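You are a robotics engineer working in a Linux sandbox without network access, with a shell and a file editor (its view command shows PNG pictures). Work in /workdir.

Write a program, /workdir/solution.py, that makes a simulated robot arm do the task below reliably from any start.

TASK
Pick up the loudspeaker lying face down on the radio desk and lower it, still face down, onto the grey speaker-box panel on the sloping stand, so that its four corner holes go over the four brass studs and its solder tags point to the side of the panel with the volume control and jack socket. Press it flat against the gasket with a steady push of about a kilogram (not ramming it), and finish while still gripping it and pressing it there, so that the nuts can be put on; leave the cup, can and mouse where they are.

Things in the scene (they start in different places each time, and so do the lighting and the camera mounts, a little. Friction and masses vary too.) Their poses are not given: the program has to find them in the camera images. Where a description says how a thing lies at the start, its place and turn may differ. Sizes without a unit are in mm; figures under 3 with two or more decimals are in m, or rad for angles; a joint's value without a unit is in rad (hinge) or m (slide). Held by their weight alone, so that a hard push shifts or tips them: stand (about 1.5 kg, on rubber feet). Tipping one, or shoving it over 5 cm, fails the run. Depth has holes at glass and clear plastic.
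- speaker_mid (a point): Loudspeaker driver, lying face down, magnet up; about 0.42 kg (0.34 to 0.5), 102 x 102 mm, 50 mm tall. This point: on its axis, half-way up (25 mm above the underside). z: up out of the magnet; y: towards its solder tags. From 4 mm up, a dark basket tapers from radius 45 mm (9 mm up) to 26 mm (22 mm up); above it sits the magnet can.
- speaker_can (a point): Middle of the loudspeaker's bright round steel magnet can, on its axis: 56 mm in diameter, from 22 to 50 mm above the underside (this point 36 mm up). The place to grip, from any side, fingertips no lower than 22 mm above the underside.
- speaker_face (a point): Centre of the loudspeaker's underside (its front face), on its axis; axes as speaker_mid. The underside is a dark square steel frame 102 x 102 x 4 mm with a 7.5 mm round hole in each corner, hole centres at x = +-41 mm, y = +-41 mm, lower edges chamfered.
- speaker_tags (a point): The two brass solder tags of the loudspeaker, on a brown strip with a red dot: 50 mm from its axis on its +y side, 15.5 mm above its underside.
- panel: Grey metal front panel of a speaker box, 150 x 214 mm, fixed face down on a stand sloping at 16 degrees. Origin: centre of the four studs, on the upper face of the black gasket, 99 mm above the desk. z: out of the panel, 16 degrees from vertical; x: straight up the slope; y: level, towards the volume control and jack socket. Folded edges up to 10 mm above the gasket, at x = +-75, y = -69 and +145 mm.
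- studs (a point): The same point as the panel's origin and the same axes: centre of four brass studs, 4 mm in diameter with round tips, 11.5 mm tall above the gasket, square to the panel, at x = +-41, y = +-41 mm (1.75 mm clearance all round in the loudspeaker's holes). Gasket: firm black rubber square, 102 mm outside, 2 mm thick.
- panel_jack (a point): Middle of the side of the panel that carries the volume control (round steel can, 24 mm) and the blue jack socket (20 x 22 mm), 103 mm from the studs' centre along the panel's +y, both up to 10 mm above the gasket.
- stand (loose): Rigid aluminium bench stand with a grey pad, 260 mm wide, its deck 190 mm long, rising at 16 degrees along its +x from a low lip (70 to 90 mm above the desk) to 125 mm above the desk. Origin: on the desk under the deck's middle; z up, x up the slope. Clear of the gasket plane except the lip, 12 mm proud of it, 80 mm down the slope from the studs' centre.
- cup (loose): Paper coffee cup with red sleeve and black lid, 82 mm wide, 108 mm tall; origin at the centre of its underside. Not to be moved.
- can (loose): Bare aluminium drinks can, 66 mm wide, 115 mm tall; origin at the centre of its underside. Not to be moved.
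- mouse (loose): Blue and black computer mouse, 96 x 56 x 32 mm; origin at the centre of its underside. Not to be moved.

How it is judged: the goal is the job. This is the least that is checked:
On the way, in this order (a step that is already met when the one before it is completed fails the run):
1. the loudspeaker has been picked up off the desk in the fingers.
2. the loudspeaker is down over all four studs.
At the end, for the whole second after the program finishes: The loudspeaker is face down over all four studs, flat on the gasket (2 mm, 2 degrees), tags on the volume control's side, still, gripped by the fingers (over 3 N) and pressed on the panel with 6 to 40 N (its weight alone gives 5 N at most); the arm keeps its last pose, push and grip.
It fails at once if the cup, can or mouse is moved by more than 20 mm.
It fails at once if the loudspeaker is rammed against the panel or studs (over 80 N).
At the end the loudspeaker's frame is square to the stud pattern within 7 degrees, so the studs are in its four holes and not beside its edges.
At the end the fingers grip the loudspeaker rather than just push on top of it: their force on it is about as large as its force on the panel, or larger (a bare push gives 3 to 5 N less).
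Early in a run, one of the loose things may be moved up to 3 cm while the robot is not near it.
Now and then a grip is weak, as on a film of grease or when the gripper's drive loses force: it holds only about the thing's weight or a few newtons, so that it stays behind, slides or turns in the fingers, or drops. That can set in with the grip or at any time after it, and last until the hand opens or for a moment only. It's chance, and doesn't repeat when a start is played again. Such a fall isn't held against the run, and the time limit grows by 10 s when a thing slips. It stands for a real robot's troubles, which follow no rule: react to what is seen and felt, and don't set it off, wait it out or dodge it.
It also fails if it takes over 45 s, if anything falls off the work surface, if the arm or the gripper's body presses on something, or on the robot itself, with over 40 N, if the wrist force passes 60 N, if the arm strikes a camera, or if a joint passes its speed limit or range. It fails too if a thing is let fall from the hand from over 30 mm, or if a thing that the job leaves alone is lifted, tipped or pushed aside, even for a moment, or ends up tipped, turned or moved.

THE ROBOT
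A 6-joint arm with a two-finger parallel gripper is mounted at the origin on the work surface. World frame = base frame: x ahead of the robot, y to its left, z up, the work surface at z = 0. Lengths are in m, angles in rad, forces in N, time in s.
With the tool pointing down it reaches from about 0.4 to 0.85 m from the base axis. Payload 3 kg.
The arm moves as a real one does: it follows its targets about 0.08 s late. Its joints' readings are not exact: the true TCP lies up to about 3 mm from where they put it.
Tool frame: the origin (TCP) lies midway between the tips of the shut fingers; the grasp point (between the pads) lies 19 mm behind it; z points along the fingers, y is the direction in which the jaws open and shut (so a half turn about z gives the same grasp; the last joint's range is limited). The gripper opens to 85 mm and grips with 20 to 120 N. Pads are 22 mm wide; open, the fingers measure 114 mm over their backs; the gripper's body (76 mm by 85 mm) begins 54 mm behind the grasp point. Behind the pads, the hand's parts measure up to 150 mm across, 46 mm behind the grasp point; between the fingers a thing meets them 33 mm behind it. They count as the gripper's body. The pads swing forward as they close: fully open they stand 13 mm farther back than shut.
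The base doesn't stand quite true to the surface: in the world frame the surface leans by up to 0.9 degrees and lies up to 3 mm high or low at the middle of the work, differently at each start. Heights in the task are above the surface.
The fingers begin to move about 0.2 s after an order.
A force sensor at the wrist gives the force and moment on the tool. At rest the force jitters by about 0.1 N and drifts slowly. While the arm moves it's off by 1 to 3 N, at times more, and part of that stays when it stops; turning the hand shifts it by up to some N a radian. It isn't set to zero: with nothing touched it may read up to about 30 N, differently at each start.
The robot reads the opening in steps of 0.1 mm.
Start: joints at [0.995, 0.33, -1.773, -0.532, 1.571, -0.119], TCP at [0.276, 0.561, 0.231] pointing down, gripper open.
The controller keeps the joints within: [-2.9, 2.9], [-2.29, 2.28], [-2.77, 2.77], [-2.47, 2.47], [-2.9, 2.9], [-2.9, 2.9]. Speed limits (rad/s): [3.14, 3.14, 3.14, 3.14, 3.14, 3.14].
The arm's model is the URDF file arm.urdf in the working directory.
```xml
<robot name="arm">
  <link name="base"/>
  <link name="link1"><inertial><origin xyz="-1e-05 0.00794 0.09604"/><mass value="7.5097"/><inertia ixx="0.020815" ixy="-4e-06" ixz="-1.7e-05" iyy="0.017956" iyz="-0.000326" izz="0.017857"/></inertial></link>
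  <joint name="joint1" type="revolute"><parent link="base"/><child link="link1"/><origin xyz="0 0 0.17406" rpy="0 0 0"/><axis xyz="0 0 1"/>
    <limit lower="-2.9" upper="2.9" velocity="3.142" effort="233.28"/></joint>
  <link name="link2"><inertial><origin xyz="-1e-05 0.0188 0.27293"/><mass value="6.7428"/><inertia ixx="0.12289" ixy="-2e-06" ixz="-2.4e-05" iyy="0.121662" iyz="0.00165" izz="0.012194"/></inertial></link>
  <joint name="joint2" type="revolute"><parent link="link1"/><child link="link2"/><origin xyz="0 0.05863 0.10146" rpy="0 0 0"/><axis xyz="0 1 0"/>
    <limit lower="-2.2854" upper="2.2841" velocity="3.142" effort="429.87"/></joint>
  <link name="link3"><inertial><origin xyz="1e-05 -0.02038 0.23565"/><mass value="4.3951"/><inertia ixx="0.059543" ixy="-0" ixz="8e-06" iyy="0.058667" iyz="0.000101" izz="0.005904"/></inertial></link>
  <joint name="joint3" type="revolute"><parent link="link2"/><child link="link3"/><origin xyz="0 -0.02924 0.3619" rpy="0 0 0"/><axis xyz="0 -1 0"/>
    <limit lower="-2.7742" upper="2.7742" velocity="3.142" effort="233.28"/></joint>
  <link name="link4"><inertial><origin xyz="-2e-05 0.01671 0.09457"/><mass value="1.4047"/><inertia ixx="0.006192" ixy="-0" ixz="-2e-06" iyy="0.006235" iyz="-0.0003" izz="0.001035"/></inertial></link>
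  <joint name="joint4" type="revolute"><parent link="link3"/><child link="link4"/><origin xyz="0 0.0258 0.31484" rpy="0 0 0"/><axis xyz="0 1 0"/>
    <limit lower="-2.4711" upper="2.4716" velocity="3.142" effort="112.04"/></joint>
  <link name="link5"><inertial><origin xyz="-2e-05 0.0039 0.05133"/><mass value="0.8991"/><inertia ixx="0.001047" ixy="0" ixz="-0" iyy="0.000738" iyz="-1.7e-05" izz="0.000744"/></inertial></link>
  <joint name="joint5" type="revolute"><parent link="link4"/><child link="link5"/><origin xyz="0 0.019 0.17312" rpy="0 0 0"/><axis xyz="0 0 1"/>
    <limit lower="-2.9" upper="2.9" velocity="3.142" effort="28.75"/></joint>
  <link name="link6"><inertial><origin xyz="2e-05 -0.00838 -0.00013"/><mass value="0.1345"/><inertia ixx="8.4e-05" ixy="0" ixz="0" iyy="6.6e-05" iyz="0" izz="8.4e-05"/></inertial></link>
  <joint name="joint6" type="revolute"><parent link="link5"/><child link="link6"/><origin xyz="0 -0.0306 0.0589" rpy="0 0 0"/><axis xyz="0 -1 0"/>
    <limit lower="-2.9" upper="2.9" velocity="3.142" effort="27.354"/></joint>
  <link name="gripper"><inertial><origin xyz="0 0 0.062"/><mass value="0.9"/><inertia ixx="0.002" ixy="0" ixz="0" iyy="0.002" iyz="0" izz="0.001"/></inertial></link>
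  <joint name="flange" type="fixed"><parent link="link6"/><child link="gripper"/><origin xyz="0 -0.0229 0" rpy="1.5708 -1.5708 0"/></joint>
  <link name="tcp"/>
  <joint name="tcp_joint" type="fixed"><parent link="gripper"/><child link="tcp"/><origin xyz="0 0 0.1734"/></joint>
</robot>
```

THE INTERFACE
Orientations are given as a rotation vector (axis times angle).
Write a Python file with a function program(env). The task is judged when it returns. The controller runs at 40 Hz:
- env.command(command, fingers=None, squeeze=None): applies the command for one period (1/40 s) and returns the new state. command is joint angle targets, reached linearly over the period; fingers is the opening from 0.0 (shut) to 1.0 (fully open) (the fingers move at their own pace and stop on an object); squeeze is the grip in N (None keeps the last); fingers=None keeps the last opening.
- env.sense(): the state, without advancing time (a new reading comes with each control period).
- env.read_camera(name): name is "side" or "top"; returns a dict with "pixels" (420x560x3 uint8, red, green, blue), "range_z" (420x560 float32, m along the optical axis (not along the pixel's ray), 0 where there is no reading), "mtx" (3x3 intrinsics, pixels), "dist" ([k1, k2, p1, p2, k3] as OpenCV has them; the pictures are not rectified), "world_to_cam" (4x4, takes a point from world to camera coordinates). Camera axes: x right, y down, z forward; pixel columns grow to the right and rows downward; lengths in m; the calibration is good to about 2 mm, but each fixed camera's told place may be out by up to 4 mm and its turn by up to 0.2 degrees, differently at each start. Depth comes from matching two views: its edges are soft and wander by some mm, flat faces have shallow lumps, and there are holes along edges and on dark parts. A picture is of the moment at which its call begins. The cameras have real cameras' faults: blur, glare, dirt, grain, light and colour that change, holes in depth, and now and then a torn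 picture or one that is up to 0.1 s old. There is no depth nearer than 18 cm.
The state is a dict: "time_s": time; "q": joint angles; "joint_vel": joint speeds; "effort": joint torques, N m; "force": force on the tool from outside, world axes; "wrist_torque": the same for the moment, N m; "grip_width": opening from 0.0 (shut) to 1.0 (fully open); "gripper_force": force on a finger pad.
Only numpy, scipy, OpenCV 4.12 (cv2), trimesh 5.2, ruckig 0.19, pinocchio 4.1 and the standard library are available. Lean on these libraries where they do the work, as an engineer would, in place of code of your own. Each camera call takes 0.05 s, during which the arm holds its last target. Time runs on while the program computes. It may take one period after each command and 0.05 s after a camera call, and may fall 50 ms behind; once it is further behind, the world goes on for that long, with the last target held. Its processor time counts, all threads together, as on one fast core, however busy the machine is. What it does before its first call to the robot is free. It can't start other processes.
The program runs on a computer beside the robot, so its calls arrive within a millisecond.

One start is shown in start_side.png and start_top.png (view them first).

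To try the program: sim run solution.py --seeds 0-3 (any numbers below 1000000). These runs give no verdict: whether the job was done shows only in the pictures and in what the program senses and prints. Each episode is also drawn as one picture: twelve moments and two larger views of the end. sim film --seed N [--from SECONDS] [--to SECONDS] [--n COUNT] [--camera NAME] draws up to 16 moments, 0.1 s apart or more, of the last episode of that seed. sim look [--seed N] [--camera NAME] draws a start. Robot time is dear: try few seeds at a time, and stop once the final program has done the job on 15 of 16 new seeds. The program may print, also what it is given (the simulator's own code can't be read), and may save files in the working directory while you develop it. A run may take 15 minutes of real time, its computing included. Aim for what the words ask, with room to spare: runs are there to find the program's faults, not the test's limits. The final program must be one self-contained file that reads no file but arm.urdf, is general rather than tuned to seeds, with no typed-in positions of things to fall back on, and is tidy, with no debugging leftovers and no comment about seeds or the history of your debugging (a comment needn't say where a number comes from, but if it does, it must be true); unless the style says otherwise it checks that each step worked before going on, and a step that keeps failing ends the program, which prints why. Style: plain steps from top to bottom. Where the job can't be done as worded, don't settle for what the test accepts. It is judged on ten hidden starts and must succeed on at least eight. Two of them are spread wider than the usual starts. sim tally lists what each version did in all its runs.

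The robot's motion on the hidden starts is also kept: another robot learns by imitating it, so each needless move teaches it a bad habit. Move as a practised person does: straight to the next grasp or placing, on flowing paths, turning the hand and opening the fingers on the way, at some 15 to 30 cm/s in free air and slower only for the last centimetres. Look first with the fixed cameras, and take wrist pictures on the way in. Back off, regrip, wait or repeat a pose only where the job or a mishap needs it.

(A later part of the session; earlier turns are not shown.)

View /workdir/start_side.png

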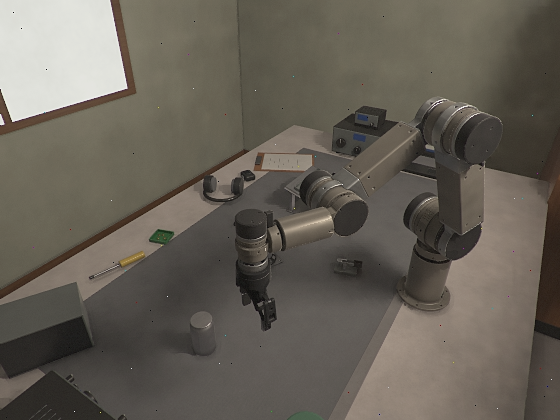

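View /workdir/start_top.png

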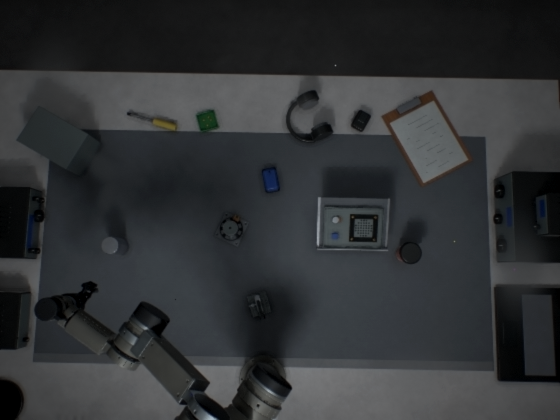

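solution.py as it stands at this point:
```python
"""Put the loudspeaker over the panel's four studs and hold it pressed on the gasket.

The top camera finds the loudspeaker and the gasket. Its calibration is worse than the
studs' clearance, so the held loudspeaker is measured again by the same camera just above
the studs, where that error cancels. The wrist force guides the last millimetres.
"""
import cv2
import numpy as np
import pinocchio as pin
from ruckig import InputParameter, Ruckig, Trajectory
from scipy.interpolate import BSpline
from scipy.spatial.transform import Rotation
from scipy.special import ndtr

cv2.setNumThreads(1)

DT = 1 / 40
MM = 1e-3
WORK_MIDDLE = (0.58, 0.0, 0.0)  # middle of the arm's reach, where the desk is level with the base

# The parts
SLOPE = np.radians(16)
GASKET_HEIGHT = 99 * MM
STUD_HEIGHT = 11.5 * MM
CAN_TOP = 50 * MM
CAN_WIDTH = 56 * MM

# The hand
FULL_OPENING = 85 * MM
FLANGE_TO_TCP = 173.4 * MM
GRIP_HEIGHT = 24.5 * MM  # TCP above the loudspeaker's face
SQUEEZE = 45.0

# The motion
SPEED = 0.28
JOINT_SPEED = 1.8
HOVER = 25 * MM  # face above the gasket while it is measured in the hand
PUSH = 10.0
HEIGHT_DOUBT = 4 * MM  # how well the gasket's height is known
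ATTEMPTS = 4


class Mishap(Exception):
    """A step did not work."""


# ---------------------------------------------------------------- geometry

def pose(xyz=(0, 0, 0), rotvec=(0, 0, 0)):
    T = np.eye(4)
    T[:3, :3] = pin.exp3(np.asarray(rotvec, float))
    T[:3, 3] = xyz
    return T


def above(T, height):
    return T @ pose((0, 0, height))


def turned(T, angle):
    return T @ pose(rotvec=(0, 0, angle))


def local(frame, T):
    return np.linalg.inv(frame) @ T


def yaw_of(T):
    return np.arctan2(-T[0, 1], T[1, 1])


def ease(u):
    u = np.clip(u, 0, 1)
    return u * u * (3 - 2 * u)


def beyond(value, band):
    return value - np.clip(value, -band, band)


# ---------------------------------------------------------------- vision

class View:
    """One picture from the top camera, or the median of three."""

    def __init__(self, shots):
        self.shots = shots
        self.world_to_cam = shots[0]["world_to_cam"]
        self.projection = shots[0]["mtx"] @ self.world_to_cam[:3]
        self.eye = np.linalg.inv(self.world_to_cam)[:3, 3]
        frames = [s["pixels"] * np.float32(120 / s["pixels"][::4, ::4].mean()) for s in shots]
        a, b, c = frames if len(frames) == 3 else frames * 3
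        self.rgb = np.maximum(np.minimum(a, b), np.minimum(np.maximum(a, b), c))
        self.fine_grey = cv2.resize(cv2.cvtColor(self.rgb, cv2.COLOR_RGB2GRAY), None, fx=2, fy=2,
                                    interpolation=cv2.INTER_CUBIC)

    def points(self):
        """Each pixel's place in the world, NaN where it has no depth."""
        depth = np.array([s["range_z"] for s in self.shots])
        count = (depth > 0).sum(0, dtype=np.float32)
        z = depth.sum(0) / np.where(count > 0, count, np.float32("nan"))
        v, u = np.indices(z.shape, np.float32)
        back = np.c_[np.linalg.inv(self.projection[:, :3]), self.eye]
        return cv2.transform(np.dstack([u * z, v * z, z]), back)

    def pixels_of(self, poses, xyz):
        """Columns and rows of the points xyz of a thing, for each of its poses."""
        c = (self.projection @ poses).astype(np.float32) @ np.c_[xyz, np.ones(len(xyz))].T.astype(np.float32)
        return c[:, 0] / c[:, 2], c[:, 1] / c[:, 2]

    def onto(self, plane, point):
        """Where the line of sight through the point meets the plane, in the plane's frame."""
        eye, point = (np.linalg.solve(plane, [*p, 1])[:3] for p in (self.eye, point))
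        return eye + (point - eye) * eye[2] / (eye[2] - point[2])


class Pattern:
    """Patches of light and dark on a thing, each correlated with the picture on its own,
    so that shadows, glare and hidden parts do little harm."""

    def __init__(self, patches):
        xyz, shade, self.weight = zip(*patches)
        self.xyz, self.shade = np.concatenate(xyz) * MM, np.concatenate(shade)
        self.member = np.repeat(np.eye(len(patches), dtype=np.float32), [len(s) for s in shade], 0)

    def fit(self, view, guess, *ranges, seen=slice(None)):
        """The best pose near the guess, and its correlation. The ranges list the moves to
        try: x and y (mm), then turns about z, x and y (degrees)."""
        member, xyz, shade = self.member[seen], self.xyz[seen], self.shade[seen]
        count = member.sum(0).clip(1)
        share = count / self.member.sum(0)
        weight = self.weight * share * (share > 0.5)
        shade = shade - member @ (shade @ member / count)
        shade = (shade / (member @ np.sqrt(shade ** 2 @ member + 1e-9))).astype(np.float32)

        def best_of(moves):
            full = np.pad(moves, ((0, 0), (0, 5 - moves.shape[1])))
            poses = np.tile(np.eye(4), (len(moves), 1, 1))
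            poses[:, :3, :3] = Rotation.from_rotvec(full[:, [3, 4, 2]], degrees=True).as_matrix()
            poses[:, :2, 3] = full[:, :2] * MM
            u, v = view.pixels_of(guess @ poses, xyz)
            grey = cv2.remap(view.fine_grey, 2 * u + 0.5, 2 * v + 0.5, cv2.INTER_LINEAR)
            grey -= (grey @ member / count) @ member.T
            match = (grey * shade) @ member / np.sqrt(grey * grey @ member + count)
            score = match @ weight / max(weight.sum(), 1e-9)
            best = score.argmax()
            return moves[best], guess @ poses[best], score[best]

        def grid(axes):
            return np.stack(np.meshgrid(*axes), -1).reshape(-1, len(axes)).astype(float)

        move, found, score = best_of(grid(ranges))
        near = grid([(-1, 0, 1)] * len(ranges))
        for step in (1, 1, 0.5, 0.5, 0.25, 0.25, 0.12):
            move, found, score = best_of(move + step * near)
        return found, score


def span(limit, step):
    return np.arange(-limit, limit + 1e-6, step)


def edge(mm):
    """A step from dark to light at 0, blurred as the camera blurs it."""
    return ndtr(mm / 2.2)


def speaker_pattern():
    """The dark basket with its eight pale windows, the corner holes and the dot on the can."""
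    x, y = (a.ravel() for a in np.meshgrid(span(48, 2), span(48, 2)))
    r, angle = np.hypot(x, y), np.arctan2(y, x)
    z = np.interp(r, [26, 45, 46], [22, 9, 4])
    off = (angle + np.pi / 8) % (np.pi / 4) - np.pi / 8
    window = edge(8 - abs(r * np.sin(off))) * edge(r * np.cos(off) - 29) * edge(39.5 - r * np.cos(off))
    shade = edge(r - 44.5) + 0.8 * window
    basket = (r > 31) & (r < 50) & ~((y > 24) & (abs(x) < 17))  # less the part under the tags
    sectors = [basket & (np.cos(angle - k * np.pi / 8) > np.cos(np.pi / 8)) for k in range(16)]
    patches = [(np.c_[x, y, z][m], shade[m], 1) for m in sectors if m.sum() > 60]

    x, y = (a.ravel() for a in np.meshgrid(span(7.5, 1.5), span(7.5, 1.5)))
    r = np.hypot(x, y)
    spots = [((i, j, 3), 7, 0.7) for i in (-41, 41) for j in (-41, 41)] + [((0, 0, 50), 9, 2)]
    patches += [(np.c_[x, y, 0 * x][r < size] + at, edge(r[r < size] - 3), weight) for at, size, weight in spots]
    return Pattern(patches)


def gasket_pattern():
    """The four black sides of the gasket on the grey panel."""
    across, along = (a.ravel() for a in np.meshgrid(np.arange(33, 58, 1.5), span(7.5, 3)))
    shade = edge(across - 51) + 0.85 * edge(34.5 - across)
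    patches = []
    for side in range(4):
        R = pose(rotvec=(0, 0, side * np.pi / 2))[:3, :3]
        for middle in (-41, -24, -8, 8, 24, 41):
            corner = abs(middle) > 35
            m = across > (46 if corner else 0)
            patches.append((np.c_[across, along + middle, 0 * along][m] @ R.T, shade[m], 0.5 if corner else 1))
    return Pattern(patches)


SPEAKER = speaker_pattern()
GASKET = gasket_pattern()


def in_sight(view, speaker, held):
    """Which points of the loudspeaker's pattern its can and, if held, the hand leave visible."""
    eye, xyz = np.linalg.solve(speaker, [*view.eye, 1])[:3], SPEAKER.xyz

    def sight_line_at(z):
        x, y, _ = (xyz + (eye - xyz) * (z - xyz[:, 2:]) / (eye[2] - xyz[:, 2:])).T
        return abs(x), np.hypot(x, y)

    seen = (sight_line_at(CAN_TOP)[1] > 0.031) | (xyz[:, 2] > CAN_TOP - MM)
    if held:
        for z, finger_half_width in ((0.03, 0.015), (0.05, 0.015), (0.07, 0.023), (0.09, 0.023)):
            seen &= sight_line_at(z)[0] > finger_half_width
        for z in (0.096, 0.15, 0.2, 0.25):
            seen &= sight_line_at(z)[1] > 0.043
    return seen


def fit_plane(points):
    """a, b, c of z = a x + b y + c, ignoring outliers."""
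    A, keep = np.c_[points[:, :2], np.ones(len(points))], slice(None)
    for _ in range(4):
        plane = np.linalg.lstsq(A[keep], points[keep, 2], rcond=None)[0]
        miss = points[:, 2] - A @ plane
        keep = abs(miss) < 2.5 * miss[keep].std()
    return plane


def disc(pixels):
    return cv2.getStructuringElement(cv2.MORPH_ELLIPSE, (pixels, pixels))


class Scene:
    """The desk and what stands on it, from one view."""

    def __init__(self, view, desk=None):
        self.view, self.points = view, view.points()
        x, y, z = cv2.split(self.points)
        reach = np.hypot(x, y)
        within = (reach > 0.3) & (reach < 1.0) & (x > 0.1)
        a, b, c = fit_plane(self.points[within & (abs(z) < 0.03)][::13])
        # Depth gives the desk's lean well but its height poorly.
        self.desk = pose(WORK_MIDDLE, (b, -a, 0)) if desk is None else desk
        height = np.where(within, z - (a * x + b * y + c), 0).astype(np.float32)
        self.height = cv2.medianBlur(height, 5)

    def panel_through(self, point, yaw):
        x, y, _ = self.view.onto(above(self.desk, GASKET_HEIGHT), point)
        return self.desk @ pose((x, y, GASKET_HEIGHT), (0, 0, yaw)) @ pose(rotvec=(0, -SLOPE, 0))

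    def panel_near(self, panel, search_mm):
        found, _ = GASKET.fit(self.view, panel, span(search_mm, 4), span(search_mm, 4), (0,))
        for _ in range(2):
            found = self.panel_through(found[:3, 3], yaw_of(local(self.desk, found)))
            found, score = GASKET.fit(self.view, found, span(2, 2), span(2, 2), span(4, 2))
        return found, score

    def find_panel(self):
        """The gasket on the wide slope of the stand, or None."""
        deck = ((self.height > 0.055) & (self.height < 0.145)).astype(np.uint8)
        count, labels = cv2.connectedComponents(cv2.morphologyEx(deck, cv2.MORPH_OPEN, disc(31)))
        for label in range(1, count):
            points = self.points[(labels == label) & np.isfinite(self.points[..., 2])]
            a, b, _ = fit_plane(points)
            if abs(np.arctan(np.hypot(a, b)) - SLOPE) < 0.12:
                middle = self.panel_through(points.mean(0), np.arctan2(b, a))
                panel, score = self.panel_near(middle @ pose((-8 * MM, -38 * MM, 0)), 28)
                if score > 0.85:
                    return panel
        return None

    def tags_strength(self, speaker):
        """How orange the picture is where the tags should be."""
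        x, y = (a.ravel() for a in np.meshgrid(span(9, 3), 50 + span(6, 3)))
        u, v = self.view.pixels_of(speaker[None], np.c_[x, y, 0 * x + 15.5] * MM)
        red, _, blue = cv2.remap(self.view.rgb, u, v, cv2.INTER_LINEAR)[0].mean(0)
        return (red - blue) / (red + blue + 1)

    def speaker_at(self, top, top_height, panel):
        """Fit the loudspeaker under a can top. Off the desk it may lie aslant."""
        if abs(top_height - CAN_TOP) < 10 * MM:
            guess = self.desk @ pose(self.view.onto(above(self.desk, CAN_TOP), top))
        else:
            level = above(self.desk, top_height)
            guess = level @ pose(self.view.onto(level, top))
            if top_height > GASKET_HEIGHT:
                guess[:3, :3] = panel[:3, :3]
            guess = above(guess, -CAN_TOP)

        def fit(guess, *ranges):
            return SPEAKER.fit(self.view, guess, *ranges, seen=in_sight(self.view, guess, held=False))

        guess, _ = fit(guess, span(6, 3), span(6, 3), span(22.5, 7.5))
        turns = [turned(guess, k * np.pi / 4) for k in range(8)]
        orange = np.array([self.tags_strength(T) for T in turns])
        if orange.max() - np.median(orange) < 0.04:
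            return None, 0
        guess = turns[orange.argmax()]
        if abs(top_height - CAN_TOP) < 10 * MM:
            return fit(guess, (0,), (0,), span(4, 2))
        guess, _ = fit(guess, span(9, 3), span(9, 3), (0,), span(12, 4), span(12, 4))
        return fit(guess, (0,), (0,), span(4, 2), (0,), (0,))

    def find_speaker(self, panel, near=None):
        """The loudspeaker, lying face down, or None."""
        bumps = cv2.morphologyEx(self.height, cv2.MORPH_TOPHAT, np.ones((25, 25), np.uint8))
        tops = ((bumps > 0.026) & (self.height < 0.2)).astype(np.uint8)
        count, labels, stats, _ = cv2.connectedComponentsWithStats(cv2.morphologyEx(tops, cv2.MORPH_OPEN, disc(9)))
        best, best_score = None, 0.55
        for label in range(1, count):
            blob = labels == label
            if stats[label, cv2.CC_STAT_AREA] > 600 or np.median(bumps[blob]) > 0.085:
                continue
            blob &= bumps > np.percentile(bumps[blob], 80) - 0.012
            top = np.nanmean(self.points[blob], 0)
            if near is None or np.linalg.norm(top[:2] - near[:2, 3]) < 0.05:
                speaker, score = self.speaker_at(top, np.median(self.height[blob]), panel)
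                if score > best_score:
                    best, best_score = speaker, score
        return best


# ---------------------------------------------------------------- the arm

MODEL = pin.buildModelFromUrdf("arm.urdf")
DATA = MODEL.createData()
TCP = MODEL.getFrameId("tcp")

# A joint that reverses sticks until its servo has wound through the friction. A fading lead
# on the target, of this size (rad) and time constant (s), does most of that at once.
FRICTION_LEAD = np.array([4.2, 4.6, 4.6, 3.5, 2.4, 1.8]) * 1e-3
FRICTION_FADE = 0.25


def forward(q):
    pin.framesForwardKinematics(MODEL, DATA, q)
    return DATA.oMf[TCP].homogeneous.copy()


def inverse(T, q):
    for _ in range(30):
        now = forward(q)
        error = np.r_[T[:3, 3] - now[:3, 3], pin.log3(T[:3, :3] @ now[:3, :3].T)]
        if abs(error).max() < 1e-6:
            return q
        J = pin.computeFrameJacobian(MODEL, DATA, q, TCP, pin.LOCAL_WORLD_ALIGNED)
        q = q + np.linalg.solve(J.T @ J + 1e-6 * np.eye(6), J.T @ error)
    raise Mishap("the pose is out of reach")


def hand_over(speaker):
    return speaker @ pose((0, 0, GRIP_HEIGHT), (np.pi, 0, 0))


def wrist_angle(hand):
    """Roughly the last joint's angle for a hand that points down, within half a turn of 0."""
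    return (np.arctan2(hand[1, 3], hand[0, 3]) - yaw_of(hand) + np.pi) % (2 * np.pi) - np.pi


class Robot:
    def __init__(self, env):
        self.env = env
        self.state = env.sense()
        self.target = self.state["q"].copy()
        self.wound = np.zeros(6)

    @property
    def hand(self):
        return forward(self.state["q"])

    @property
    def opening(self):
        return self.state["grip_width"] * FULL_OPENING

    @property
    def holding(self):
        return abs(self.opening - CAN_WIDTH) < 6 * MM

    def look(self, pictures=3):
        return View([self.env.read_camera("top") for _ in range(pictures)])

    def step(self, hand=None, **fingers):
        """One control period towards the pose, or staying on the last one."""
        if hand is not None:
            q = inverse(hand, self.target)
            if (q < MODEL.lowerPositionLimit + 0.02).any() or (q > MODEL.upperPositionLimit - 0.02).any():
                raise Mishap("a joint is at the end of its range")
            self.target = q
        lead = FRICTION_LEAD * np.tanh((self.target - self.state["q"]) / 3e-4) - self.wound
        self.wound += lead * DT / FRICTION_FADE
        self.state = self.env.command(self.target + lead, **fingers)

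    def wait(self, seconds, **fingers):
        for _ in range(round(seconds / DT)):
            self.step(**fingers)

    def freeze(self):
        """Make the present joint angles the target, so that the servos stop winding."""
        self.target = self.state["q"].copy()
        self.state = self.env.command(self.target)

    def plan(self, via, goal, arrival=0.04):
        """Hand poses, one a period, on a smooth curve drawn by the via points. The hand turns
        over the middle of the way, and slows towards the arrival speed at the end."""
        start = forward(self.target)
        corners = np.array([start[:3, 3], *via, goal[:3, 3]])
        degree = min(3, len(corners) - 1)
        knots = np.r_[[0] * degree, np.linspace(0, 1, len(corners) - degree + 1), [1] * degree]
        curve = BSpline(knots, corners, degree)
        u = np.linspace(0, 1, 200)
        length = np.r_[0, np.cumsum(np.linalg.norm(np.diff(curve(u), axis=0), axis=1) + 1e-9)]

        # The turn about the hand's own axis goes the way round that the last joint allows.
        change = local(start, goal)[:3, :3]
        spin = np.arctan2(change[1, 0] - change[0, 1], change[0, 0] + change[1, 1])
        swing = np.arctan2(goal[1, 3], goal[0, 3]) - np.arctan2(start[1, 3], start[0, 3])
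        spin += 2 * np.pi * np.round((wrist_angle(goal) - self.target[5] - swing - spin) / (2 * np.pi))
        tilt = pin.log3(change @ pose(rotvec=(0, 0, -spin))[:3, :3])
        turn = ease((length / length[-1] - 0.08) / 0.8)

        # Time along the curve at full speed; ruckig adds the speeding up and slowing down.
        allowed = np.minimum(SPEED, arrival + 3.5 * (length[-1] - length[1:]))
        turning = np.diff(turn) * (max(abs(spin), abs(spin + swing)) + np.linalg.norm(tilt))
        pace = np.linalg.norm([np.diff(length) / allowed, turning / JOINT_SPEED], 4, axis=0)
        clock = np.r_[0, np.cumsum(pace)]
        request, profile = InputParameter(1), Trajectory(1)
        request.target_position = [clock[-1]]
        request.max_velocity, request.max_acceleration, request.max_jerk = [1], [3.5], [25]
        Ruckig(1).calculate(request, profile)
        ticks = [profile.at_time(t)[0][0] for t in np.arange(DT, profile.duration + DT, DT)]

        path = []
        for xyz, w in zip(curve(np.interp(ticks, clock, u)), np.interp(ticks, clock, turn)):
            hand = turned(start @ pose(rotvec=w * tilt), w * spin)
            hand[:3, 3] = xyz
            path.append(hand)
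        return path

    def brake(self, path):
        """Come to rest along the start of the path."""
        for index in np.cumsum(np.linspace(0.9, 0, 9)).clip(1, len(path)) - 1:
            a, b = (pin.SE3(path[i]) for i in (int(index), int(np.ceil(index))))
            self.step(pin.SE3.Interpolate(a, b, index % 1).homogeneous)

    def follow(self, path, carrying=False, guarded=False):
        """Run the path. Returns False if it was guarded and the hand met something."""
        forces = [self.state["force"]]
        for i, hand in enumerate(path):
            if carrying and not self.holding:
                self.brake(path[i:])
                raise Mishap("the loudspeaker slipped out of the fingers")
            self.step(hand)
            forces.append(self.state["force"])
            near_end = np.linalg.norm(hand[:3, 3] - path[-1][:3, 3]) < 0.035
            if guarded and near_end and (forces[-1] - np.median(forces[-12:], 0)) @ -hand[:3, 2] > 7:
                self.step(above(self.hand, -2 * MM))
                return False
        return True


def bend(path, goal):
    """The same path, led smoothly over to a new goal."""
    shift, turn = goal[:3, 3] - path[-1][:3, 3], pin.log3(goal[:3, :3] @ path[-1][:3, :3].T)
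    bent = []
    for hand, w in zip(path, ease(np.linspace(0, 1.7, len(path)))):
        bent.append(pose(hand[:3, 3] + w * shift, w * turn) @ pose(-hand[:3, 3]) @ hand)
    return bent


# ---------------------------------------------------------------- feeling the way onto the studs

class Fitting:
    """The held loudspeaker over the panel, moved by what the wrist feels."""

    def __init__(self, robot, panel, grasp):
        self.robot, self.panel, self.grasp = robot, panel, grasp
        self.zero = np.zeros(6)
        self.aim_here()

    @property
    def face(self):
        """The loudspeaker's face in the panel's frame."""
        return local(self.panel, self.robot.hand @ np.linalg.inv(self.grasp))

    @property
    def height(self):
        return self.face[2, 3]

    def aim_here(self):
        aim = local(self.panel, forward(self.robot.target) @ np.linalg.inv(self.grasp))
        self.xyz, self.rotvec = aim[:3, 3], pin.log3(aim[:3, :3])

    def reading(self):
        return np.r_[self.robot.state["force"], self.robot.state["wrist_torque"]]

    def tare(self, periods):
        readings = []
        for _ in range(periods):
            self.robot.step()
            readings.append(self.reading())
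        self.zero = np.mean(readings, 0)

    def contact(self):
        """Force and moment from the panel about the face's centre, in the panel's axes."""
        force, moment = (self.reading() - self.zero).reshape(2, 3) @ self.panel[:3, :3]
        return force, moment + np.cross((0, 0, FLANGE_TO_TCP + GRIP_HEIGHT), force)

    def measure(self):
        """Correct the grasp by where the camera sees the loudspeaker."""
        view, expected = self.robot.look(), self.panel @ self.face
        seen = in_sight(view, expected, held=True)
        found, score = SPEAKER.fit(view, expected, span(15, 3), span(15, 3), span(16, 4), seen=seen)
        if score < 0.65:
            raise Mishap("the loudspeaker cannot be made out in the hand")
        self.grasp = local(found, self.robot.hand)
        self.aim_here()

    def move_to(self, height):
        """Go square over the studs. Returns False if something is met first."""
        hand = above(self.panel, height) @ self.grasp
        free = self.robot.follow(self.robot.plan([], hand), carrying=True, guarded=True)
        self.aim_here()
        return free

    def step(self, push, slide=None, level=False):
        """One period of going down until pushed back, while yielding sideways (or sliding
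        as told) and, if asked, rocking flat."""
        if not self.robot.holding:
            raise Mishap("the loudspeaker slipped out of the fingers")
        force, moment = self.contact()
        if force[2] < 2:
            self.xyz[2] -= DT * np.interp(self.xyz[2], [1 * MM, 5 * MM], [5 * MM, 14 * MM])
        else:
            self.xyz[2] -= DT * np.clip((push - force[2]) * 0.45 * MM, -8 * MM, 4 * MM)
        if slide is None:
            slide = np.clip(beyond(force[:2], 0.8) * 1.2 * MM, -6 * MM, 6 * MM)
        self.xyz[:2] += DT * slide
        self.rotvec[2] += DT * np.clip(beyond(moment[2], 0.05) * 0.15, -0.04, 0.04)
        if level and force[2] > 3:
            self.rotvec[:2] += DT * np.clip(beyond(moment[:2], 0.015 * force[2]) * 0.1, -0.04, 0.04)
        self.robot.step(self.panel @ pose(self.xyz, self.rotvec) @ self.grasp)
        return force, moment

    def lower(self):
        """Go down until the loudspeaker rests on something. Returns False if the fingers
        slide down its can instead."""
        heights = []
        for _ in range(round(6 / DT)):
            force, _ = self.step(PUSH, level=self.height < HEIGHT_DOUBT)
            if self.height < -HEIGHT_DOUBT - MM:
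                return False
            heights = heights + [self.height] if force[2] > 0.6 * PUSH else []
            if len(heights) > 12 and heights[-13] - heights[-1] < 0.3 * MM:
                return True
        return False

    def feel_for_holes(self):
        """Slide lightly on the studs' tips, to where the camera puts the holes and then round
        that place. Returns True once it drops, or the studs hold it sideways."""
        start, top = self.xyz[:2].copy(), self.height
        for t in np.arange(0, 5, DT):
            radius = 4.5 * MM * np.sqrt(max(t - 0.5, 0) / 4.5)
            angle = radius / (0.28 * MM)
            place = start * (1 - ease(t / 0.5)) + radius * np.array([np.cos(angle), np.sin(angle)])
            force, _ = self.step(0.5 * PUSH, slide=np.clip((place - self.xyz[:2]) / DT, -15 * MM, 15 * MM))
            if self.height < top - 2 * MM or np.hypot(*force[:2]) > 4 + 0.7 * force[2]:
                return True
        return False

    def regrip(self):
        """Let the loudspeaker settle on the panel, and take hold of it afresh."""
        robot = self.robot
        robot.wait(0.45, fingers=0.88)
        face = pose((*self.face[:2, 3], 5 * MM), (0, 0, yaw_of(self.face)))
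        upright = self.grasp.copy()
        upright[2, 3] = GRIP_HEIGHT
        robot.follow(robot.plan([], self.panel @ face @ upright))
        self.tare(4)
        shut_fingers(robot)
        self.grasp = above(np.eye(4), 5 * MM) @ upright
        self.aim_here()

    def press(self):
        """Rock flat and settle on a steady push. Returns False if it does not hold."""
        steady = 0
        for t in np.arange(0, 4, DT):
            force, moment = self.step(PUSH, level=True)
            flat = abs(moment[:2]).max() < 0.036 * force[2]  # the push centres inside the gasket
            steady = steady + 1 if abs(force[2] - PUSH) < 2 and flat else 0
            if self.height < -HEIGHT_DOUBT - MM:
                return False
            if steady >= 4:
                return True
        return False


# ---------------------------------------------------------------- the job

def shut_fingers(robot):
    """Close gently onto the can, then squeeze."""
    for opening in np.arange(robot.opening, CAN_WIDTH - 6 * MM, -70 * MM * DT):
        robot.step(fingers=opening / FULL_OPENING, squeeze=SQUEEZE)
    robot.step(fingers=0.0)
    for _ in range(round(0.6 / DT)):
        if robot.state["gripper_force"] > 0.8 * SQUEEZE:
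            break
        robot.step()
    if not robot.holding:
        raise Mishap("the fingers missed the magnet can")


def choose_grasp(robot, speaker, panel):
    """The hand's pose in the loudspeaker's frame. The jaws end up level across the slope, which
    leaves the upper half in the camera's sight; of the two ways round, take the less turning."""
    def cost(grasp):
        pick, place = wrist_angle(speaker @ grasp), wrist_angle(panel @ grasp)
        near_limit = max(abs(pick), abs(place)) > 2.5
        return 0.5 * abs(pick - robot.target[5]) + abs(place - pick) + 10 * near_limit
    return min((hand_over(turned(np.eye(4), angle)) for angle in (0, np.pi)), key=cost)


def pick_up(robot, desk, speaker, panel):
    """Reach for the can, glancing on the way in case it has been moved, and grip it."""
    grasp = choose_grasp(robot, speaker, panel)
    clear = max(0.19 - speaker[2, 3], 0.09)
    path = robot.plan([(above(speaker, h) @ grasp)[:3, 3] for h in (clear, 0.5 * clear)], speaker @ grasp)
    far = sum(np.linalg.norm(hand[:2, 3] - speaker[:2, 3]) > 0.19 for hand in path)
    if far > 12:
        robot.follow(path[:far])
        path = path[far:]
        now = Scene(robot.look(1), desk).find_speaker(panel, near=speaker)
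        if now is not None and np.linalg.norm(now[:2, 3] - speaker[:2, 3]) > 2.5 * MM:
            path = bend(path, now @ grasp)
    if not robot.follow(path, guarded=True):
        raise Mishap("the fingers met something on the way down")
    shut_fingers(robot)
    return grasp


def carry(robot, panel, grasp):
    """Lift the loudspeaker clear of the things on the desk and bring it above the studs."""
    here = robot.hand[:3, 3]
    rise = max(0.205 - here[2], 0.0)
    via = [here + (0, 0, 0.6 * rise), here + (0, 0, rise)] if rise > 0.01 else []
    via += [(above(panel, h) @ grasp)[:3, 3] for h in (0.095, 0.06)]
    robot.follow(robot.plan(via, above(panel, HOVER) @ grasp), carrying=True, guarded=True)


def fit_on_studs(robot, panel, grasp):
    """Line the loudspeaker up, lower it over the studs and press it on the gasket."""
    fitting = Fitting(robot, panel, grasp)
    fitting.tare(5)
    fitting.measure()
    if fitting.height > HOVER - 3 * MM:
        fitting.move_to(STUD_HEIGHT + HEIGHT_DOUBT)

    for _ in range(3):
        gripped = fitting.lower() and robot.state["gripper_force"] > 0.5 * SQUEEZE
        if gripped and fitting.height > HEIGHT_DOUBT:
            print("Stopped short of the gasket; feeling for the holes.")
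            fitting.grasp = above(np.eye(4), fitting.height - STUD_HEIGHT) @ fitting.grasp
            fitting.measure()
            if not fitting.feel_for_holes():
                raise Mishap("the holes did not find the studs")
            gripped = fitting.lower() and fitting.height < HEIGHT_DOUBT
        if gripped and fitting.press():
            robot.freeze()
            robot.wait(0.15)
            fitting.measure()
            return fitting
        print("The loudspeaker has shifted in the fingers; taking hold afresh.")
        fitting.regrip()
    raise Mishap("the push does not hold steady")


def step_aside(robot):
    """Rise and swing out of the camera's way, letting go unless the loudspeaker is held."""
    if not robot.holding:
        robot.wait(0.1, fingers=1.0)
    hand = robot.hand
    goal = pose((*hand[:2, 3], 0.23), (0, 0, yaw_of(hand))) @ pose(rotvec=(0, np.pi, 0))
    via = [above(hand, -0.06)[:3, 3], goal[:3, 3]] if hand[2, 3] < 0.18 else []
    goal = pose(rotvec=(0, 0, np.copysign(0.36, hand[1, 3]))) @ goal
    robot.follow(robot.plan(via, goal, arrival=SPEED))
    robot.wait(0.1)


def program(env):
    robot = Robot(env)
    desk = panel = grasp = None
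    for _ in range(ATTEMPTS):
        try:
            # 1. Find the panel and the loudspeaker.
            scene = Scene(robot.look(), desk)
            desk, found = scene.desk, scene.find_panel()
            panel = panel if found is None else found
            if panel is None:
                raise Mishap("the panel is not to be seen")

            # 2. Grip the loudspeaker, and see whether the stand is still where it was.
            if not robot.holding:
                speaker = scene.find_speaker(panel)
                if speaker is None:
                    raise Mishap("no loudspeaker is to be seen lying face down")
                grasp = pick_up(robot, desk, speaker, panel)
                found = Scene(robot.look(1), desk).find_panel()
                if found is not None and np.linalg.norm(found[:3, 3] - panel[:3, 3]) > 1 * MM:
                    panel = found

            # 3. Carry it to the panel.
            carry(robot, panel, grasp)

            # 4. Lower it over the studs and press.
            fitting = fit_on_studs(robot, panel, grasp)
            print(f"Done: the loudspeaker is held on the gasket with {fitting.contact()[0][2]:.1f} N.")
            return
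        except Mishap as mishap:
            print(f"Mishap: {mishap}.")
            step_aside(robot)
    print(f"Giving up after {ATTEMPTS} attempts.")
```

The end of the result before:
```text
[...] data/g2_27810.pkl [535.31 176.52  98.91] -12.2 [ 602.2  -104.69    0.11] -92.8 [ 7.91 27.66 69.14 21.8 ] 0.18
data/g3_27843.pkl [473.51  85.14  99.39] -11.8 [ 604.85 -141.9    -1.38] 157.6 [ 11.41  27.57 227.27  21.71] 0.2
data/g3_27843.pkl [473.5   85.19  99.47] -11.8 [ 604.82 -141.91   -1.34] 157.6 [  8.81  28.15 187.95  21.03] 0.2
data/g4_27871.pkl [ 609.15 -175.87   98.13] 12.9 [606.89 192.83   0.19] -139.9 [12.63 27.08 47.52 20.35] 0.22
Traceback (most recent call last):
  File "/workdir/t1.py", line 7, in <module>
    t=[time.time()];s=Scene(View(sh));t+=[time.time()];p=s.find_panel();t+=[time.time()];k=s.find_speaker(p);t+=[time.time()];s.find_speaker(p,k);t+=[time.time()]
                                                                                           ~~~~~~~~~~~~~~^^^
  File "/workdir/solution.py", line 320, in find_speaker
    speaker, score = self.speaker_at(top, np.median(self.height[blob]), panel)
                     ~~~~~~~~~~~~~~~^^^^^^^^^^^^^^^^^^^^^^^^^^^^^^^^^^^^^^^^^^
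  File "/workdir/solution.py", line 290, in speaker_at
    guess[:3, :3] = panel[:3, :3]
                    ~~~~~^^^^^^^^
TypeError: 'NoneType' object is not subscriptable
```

```bash
cd /workdir; cat > t2.py <<'E'
from solution import *
import pickle,glob,time
np.set_printoptions(precision=2,suppress=True,linewidth=200)
for f in sorted(glob.glob('data/g*.pkl')):
    d=pickle.load(open(f,'rb'));self=Scene(View(d['top'][:3]))
    deck = ((self.height > 0.055) & (self.height < 0.145)).astype(np.uint8)
    count, labels = cv2.connectedComponents(cv2.morphologyEx(deck, cv2.MORPH_OPEN, disc(31)))
    for label in range(1, count):
        points = self.points[(labels == label) & np.isfinite(self.points[..., 2])]
        a, b, _ = fit_plane(points)
        middle = self.panel_through(points.mean(0), np.arctan2(b, a))
        panel, score = self.panel_near(middle @ pose((-8 * MM, -38 * MM, 0)), 28)
        L=local(middle,panel);print(f,len(points),np.degrees(np.arctan(np.hypot(a, b))),L[:3,3]*1e3,np.degrees(yaw_of(L)),score)
E
OMP_NUM_THREADS=1 python t2.py
```

```text
data/g0_15102.pkl 3613 14.081524387023267 [-16.91 -36.35   4.85] -3.012765050687164 0.9778983920812607
data/g0_15102.pkl 917 8.935651204749355 [ -7.56 -69.17   2.13] -14.468576176209968 0.31806387729011476
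data/g1_27713.pkl 3511 15.563347737515103 [-16.82 -37.79   4.82] -1.3860770460067902 0.9843064472079277
data/g1_27713.pkl 1568 0.7196484840613561 [ 18.61 -35.26  -5.3 ] 9.204025987241707 0.18682934530079365
data/g2_27810.pkl 3493 14.562162946987874 [-11.25 -36.65   3.23] 3.927800075505216 0.9825346976518631
data/g2_27810.pkl 1321 2.158548729799562 [-32.09 -10.47   9.24] 3.1620814538227293 0.14714804922696204
data/g3_27843.pkl 3545 15.385011906251131 [-13.89 -38.56   3.95] -1.3860823574882684 0.9864505112171174
data/g3_27843.pkl 670 8.652949682147172 [ 22.8  -43.82  -6.57] 1.2470894365113878 0.25554453674703836
data/g4_27871.pkl 3447 14.357052542495957 [-18.35 -37.52   5.26] -1.9683037403832473 0.9811200752854348
data/g4_27871.pkl 1343 6.7521562003254125 [-10.72 -59.76   3.07] -7.452775927510325 0.3171842030948028
data/g5_33173.pkl 3565 14.959122114860682 [-14.14 -36.3    4.05] 1.7280062494651316 0.9850669786334038
data/g5_33173.pkl 959 8.729805744225954 [ -5.39 -45.07   1.58] 0.6739177377878828 0.4815383697859943
data/g6_33179.pkl 3647 15.124860921629669 [-15.4  -39.06   4.42] -2.781505415102229 0.9696610406041145
data/g6_33179.pkl 1138 6.39045821194378 [ 11.75 -40.49  -3.19] 11.335108121254827 0.38419188456609843
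data/g7_33246.pkl 3567 15.317874601313214 [-15.31 -38.     4.39] -1.4969710282857165 0.983930753171444
data/g7_33246.pkl 1316 4.145144105385998 [  8.48 -67.12  -2.43] 3.4655134766427214 0.21938438825309275
```

```bash
cd /workdir; cat > t3.py <<'E'
from solution import *
import pickle,glob,time
np.set_printoptions(precision=2,suppress=True,linewidth=200)
for f in sorted(glob.glob('data/g*.pkl')):
    d=pickle.load(open(f,'rb'));o=[]
    for i in range(6):
        s=Scene(View(d['top'][i:i+1]));p=s.find_panel();k=s.find_speaker(np.eye(4));o.append((p is not None,k is not None))
        if p is None or k is None: cv2.imwrite('pics/t.png',np.hstack([d['top'][i]['pixels'][:,:,::-1],cv2.applyColorMap(np.clip(s.height*1500,0,255).astype('uint8'),20)]));print(f,i)
    print(o)
E
OMP_NUM_THREADS=1 python t3.py
```

View /workdir/pics/t.png

```text
[(True, True), (True, True), (True, True), (True, True), (True, True), (True, True)]
[(True, True), (True, True), (True, True), (True, True), (True, True), (True, True)]
data/g2_27810.pkl 2
[(True, True), (True, True), (False, True), (True, True), (True, True), (True, True)]
[(True, True), (True, True), (True, True), (True, True), (True, True), (True, True)]
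data/g4_27871.pkl 4
[(True, True), (True, True), (True, True), (True, True), (False, True), (True, True)]
[(True, True), (True, True), (True, True), (True, True), (True, True), (True, True)]
[(True, True), (True, True), (True, True), (True, True), (True, True), (True, True)]
[(True, True), (True, True), (True, True), (True, True), (True, True), (True, True)]
```

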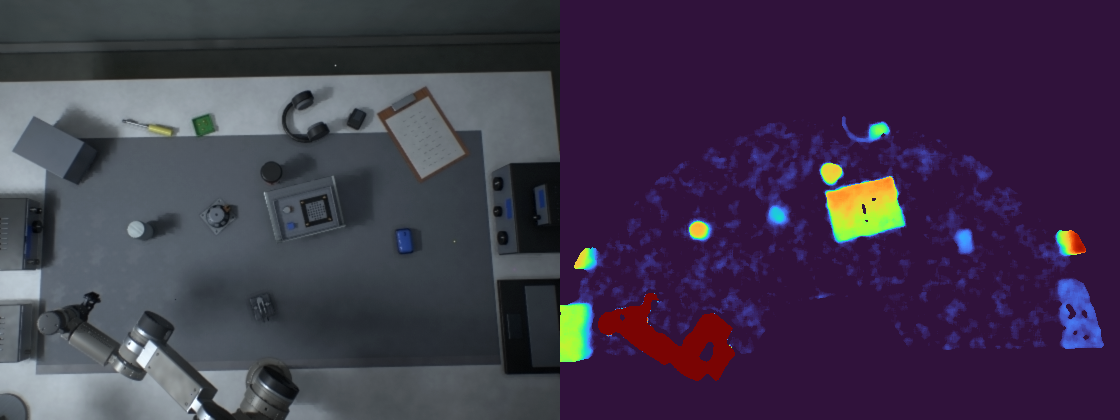

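```bash
cd /workdir; python - <<'E'
s=open('solution.py').read()
s=s.replace("""        self.height = cv2.medianBlur(height, 5)
""","""        filled = cv2.morphologyEx(height, cv2.MORPH_CLOSE, np.ones((15, 15), np.uint8))
        self.height = cv2.medianBlur(np.where(np.isnan(z), filled, height), 5)
""")
s=s.replace("""    def panel_near(self, panel, search_mm):
        found, _ = GASKET.fit(self.view, panel, span(search_mm, 4), span(search_mm, 4), (0,))
        for _ in range(2):
            found = self.panel_through(found[:3, 3], yaw_of(local(self.desk, found)))
            found, score = GASKET.fit(self.view, found, span(2, 2), span(2, 2), span(4, 2))
        return found, score
""","""    def panel_near(self, guess, search_mm):
        \"\"\"The gasket near the guess, or None.\"\"\"
        panel, _ = GASKET.fit(self.view, guess, span(search_mm, 4.5), span(search_mm, 4.5), span(8, 8))
        for _ in range(2):
            panel = self.panel_through(panel[:3, 3], yaw_of(local(self.desk, panel)))
            panel, score = GASKET.fit(self.view, panel, span(2, 2), span(2, 2), span(6, 2))
        return panel if score > 0.85 else None
""")
s=s.replace("""                panel, score = self.panel_near(middle @ pose((-8 * MM, -38 * MM, 0)), 28)
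                if score > 0.85:""","""                panel = self.panel_near(middle @ pose((-15 * MM, -38 * MM, 0)), 27)
                if panel is not None:""")
s=s.replace("self.height < 0.145","self.height < 0.2")
s=s.replace("Scene(robot.look(1), desk).find_panel()","Scene(robot.look(1), desk).panel_near(panel, 36)")
open('solution.py','w').write(s)
E
cat > devtail.py <<'E'

import pickle as _pk, sys as _sys, time as _time
np.set_printoptions(precision=1,suppress=True,linewidth=200)
_program=program
class _Env:
    def __init__(s,e): s.e=e;s.L=[];s.P=[];s.t=0
    def sense(s): return s.e.sense()
    def command(s,q,**k):
        r=s.e.command(q,**k);f=_sys._getframe(1);n=[]
        while f and f.f_code.co_name!='program': n.append(f.f_code.co_name);f=f.f_back
        s.t=r['time_s'];F=_cur.get('f')
        s.L.append(('/'.join(x for x in n[::-1] if x!='step'),r,np.array(q),None if F is None else (F.panel,F.grasp,F.zero,F.xyz.copy(),F.rotvec.copy())));return r
    def read_camera(s,n):
        r=s.e.read_camera(n);s.P.append((s.t,r));return r
_cur={}
def _fmt(T): return '%s yaw %.1f'%(T[:3,3]*1e3,np.degrees(yaw_of(T)))
def program(env):
    E=_Env(env);key=int(abs(env.sense()['force'][0])*1e3)
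    fit0=Pattern.fit
    def fit(s,*a,**k):
        r=fit0(s,*a,**k);_cur['score']=r[1];return r
    Pattern.fit=fit
    def wrap(c,n,show):
        f=getattr(c,n)
        def g(s,*a,**k):
            if c is Fitting:_cur['f']=s if n!='__init__' else None
            pre=s.face if c is Fitting else None
            try: r=f(s,*a,**k)
            except Mishap: print('  %.2f %s raised; score %.2f'%(E.t,n,_cur['score']));raise
            t=show(s,r,pre)
            if t: print('  %.2f %s %s'%(E.t,n,t))
            return r
        setattr(c,n,g)
    wrap(Scene,'panel_near',lambda s,r,p:'%s %.2f'%(None if r is None else _fmt(r),_cur['score']))
    wrap(Scene,'speaker_at',lambda s,r,p:r[0] is not None and '%s %.2f tilt %.1f'%(_fmt(r[0]),r[1],np.degrees(np.arccos(r[0][2,2]))))
    wrap(Fitting,'measure',lambda s,r,p:'%s -> %s %.2f'%(_fmt(p),_fmt(s.face),_cur['score']))
    def st(s,r,p):
        F,M=s.contact();return '%s %s tilt %s F %s cop %s w %.1f g %.0f'%(r,_fmt(s.face),np.degrees(pin.log3(s.face[:3,:3]))[:2],F,np.array([-M[1],M[0]])/max(F[2],1)*1e3,s.robot.opening*1e3,s.robot.state['gripper_force'])
    for n in('lower','press','feel_for_holes','regrip'): wrap(Fitting,n,st)
    try:
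        _program(E)
        f=_cur.get('f')
        if f is not None:
            o=[]
            for i in range(10):
                env.read_camera('side');env.read_camera('side');f.robot.state=env.sense();o.append(f.contact()[0][2])
            print('  after: Fz',np.array(o),st(f,'',0))
    finally:
        side=env.read_camera('side')
        _pk.dump(dict(L=E.L,P=E.P,side=side),open('/workdir/data/k%d.pkl'%key,'wb'));print('  key',key)
E
cat > go.sh <<'E'
cat solution.py devtail.py > dev.py; sim run dev.py --seeds $1 | grep -v -E 'drawn|printed:' | sed 's/(forces smoothed.*limit)//'
E
OMP_NUM_THREADS=1 python t1.py; sh go.sh 0-3
```

```text
data/g0_15102.pkl [500.36 210.85 100.85] -13.8 [ 658.37 -129.13   -1.12] -1.2 [24.61 49.2  41.93 21.42] 0.12
data/g0_15102.pkl [500.35 210.8  100.9 ] -13.8 [ 658.23 -129.09   -1.18] -1.1 [ 9.92 40.12 54.89 21.97] 0.14
data/g1_27713.pkl [ 610.09 -282.12   98.85] 2.6 [568.18 248.64   0.35] 146.0 [10.86 43.61 53.02 22.5 ] 0.19
data/g1_27713.pkl [ 610.11 -282.05   99.11] 2.6 [568.14 248.6    0.13] 146.1 [10.05 42.41 54.54 22.9 ] 0.19
data/g2_27810.pkl [535.29 176.54  98.93] -12.2 [ 602.16 -104.67    0.09] -92.8 [13.81 39.75 41.91 22.17] 0.18
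data/g2_27810.pkl [535.2  176.53  98.91] -12.2 [ 602.2  -104.69    0.11] -92.8 [10.08 39.34 39.78 20.7 ] 0.18
data/g3_27843.pkl [473.56  85.2   99.42] -11.8 [ 604.85 -141.9    -1.38] 157.6 [10.94 38.23 39.92 21.04] 0.2
data/g3_27843.pkl [473.56  85.27  99.48] -11.8 [ 604.83 -141.74   -1.34] 157.6 [  8.97  37.14 241.73  23.25] 0.2
data/g4_27871.pkl [ 609.09 -175.83   98.13] 13.0 [606.89 192.83   0.19] -139.9 [ 11.59  37.01 260.47  22.7 ] 0.22
data/g4_27871.pkl [ 609.1  -175.86   98.13] 12.9 [606.91 192.98   0.2 ] -139.9 [  9.93  36.38 235.74  22.56] 0.22
data/g5_33173.pkl [563.64 247.34  99.04] -3.4 [ 613.94 -178.43   -0.26] -88.9 [13.42 42.48 44.31 23.04] 0.19
data/g5_33173.pkl [563.78 247.36  99.01] -3.5 [ 613.84 -178.39   -0.22] -88.9 [10.43 38.74 42.46 21.57] 0.21
data/g6_33179.pkl [ 436.55 -199.66   96.52] -6.9 [552.68 322.39   4.2 ] 76.8 [12.44 40.29 53.39 22.69] 0.13
data/g6_33179.pkl [ 436.57 -199.78   96.51] -6.9 [552.65 322.45   4.09] 76.9 [ 12.09  38.55 175.3   24.57] 0.13
data/g7_33246.pkl [ 569.99 -218.22   96.43] -7.7 [598.58 330.98   3.95] 102.1 [16.52 43.58 48.57 23.47] 0.16
data/g7_33246.pkl [ 569.92 -218.28   96.44] -7.8 [598.55 330.93   3.93] 102.0 [11.58 41.7  45.03 21.78] 0.16
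-0.119 -3.141522096344074
1.0 -2.022522699025057
-2 1.2606618452919474
seed 0: stopped at 4.17 s: the program stopped with an error, or used up its computing time (4.17 s, 0.09 s of it while the program computed)
  peaks : {'wrist_N': 2.43, 'joint_speed': 0.43}
    Traceback (most recent call last):
      File "/workdir/dev.py", line 710, in program
        grasp = pick_up(robot, desk, speaker, panel)
      File "/workdir/dev.py", line 639, in pick_up
        if not robot.follow(path, guarded=True):
               ~~~~~~~~~~~~^^^^^^^^^^^^^^^^^^^^
      File "/workdir/dev.py", line 457, in follow
        self.step(hand)
        ~~~~~~~~~^^^^^^
      File "/workdir/dev.py", line 392, in step
        raise Mishap("a joint is at the end of its range")
    program.Mishap: a joint is at the end of its range
    
    During handling of the above exception, another exception occurred:
    
    Traceback (most recent call last):
      File "/workdir/dev.py", line 766, in program
        _program(E)
        ~~~~~~~~^^^
      File "/workdir/dev.py", line 724, in program
        step_aside(robot)
        ~~~~~~~~~~^^^^^^^
      File "/workdir/dev.py", line 689, in step_aside
        robot.follow(robot.plan(via, goal, arrival=SPEED))
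        ~~~~~~~~~~~~^^^^^^^^^^^^^^^^^^^^^^^^^^^^^^^^^^^^^^
      File "/workdir/dev.py", line 457, in follow
        self.step(hand)
        ~~~~~~~~~^^^^^^
      File "/workdir/dev.py", line 392, in step
        raise Mishap("a joint is at the end of its range")
    program.Mishap: a joint is at the end of its range
      0.00 panel_near [500.4 210.9 100.8] yaw -13.8 0.98
      0.00 speaker_at [ 658.4 -129.1   -1.1] yaw -1.2 0.85 tilt 0.5
      3.14 speaker_at [ 658.2 -129.2   -1.1] yaw -1.0 0.83 tilt 0.5
    Mishap: a joint is at the end of its range.
      key 8696
seed 1: stopped at 8.07 s: the program stopped with an error, or used up its computing time (8.07 s, 0.37 s of it while the program computed)
  peaks : {'wrist_N': 14.26, 'joint_speed': 0.47}
    Traceback (most recent call last):
      File "/workdir/dev.py", line 716, in program
        carry(robot, panel, grasp)
        ~~~~~^^^^^^^^^^^^^^^^^^^^^
      File "/workdir/dev.py", line 651, in carry
        robot.follow(robot.plan(via, above(panel, HOVER) @ grasp), carrying=True, guarded=True)
        ~~~~~~~~~~~~^^^^^^^^^^^^^^^^^^^^^^^^^^^^^^^^^^^^^^^^^^^^^^^^^^^^^^^^^^^^^^^^^^^^^^^^^^^
      File "/workdir/dev.py", line 457, in follow
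        self.step(hand)
        ~~~~~~~~~^^^^^^
      File "/workdir/dev.py", line 392, in step
        raise Mishap("a joint is at the end of its range")
    program.Mishap: a joint is at the end of its range
    
    During handling of the above exception, another exception occurred:
    
    Traceback (most recent call last):
      File "/workdir/dev.py", line 766, in program
        _program(E)
        ~~~~~~~~^^^
      File "/workdir/dev.py", line 724, in program
        step_aside(robot)
        ~~~~~~~~~~^^^^^^^
      File "/workdir/dev.py", line 689, in step_aside
        robot.follow(robot.plan(via, goal, arrival=SPEED))
        ~~~~~~~~~~~~^^^^^^^^^^^^^^^^^^^^^^^^^^^^^^^^^^^^^^
      File "/workdir/dev.py", line 457, in follow
        self.step(hand)
        ~~~~~~~~~^^^^^^
      File "/workdir/dev.py", line 392, in step
        raise Mishap("a joint is at the end of its range")
    program.Mishap: a joint is at the end of its range
      0.00 panel_near [ 609.1 -175.8   98.1] yaw 13.0 0.98
      0.00 speaker_at [667.2   0.2  59.4] yaw -96.9 0.27 tilt 14.4
      0.00 speaker_at [606.9 192.8   0.2] yaw -139.9 0.84 tilt 0.8
      2.19 speaker_at [606.9 192.9   0.2] yaw -139.9 0.85 tilt 0.8
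      4.82 panel_near [ 609.1 -175.8   98.1] yaw 12.9 0.98
    Mishap: a joint is at the end of its range.
      7.02 panel_near [ 609.  -175.8   98.1] yaw 12.9 0.98
    Mishap: a joint is at the end of its range.
      key 2549
seed 2: stopped at 6.82 s: the program stopped with an error, or used up its computing time (6.82 s, 0.17 s of it while the program computed)
  peaks : {'wrist_N': 2.38, 'joint_speed': 0.44}
    Traceback (most recent call last):
      File "/workdir/dev.py", line 710, in program
        grasp = pick_up(robot, desk, speaker, panel)
      File "/workdir/dev.py", line 639, in pick_up
        if not robot.follow(path, guarded=True):
               ~~~~~~~~~~~~^^^^^^^^^^^^^^^^^^^^
      File "/workdir/dev.py", line 457, in follow
        self.step(hand)
        ~~~~~~~~~^^^^^^
      File "/workdir/dev.py", line 392, in step
        raise Mishap("a joint is at the end of its range")
    program.Mishap: a joint is at the end of its range
    
    During handling of the above exception, another exception occurred:
    
    Traceback (most recent call last):
      File "/workdir/dev.py", line 766, in program
        _program(E)
        ~~~~~~~~^^^
      File "/workdir/dev.py", line 724, in program
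        step_aside(robot)
        ~~~~~~~~~~^^^^^^^
      File "/workdir/dev.py", line 689, in step_aside
        robot.follow(robot.plan(via, goal, arrival=SPEED))
        ~~~~~~~~~~~~^^^^^^^^^^^^^^^^^^^^^^^^^^^^^^^^^^^^^^
      File "/workdir/dev.py", line 457, in follow
        self.step(hand)
        ~~~~~~~~~^^^^^^
      File "/workdir/dev.py", line 392, in step
        raise Mishap("a joint is at the end of its range")
    program.Mishap: a joint is at the end of its range
      0.00 panel_near [473.6  85.2  99.4] yaw -11.8 0.99
      0.00 speaker_at [ 604.8 -141.9   -1.4] yaw 157.6 0.75 tilt 0.7
      3.24 speaker_at [ 605.  -141.6   -1.4] yaw 157.8 0.75 tilt 0.7
    Mishap: a joint is at the end of its range.
      4.87 panel_near None 0.65
      4.87 panel_near None 0.44
      4.87 speaker_at [ 604.9 -141.8   -1.4] yaw 157.4 0.75 tilt 0.7
      5.89 speaker_at [ 604.9 -141.8   -1.4] yaw 157.5 0.75 tilt 0.7
    Mishap: a joint is at the end of its range.
      key 648
seed 3: ran (12.78 s, 0.11 s of it while the program computed)
  peaks : {'wrist_N': 12.55, 'joint_speed': 0.33}
      0.00 panel_near [ 610.1 -282.1   98.8] yaw 2.6 0.98
      0.00 speaker_at [568.2 248.6   0.4] yaw 146.0 0.75 tilt 0.8
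      1.36 speaker_at [568.1 248.6   0.4] yaw 146.1 0.74 tilt 0.8
      3.76 panel_near [ 610.1 -282.1   98.8] yaw 2.6 0.98
      7.43 measure [-0.3 -0.1 25.1] yaw -0.0 -> [ 1.6 -4.4 25.1] yaw 0.3 0.93
      9.96 lower True [0.3 0.1 0.4] yaw 0.1 tilt [ 0.1 -0.1] F [-0.9 -2.5  5.1] cop [ 9.9 30.5] w 54.3 g 49
      10.11 press True [0.6 0.3 0.1] yaw 0.2 tilt [ 0.2 -0.1] F [-2.8 -5.5 12. ] cop [ 7.1 30.6] w 54.3 g 49
      10.28 measure [0.6 0.3 0.1] yaw 0.2 -> [ 0.7 -0.3  0.1] yaw -0.1 0.92
    Done: the loudspeaker is held on the gasket with 13.1 N.
      after: Fz [13.  13.  12.9 13.  12.9 13.  12.9 12.9 12.9 12.9]  [ 0.7 -0.3  0.1] yaw -0.1 tilt [ 0.2 -0.1] F [-2.3 -6.7 12.9] cop [ 5.4 30.5] w 54.3 g 50
      key 7925
4 run
```

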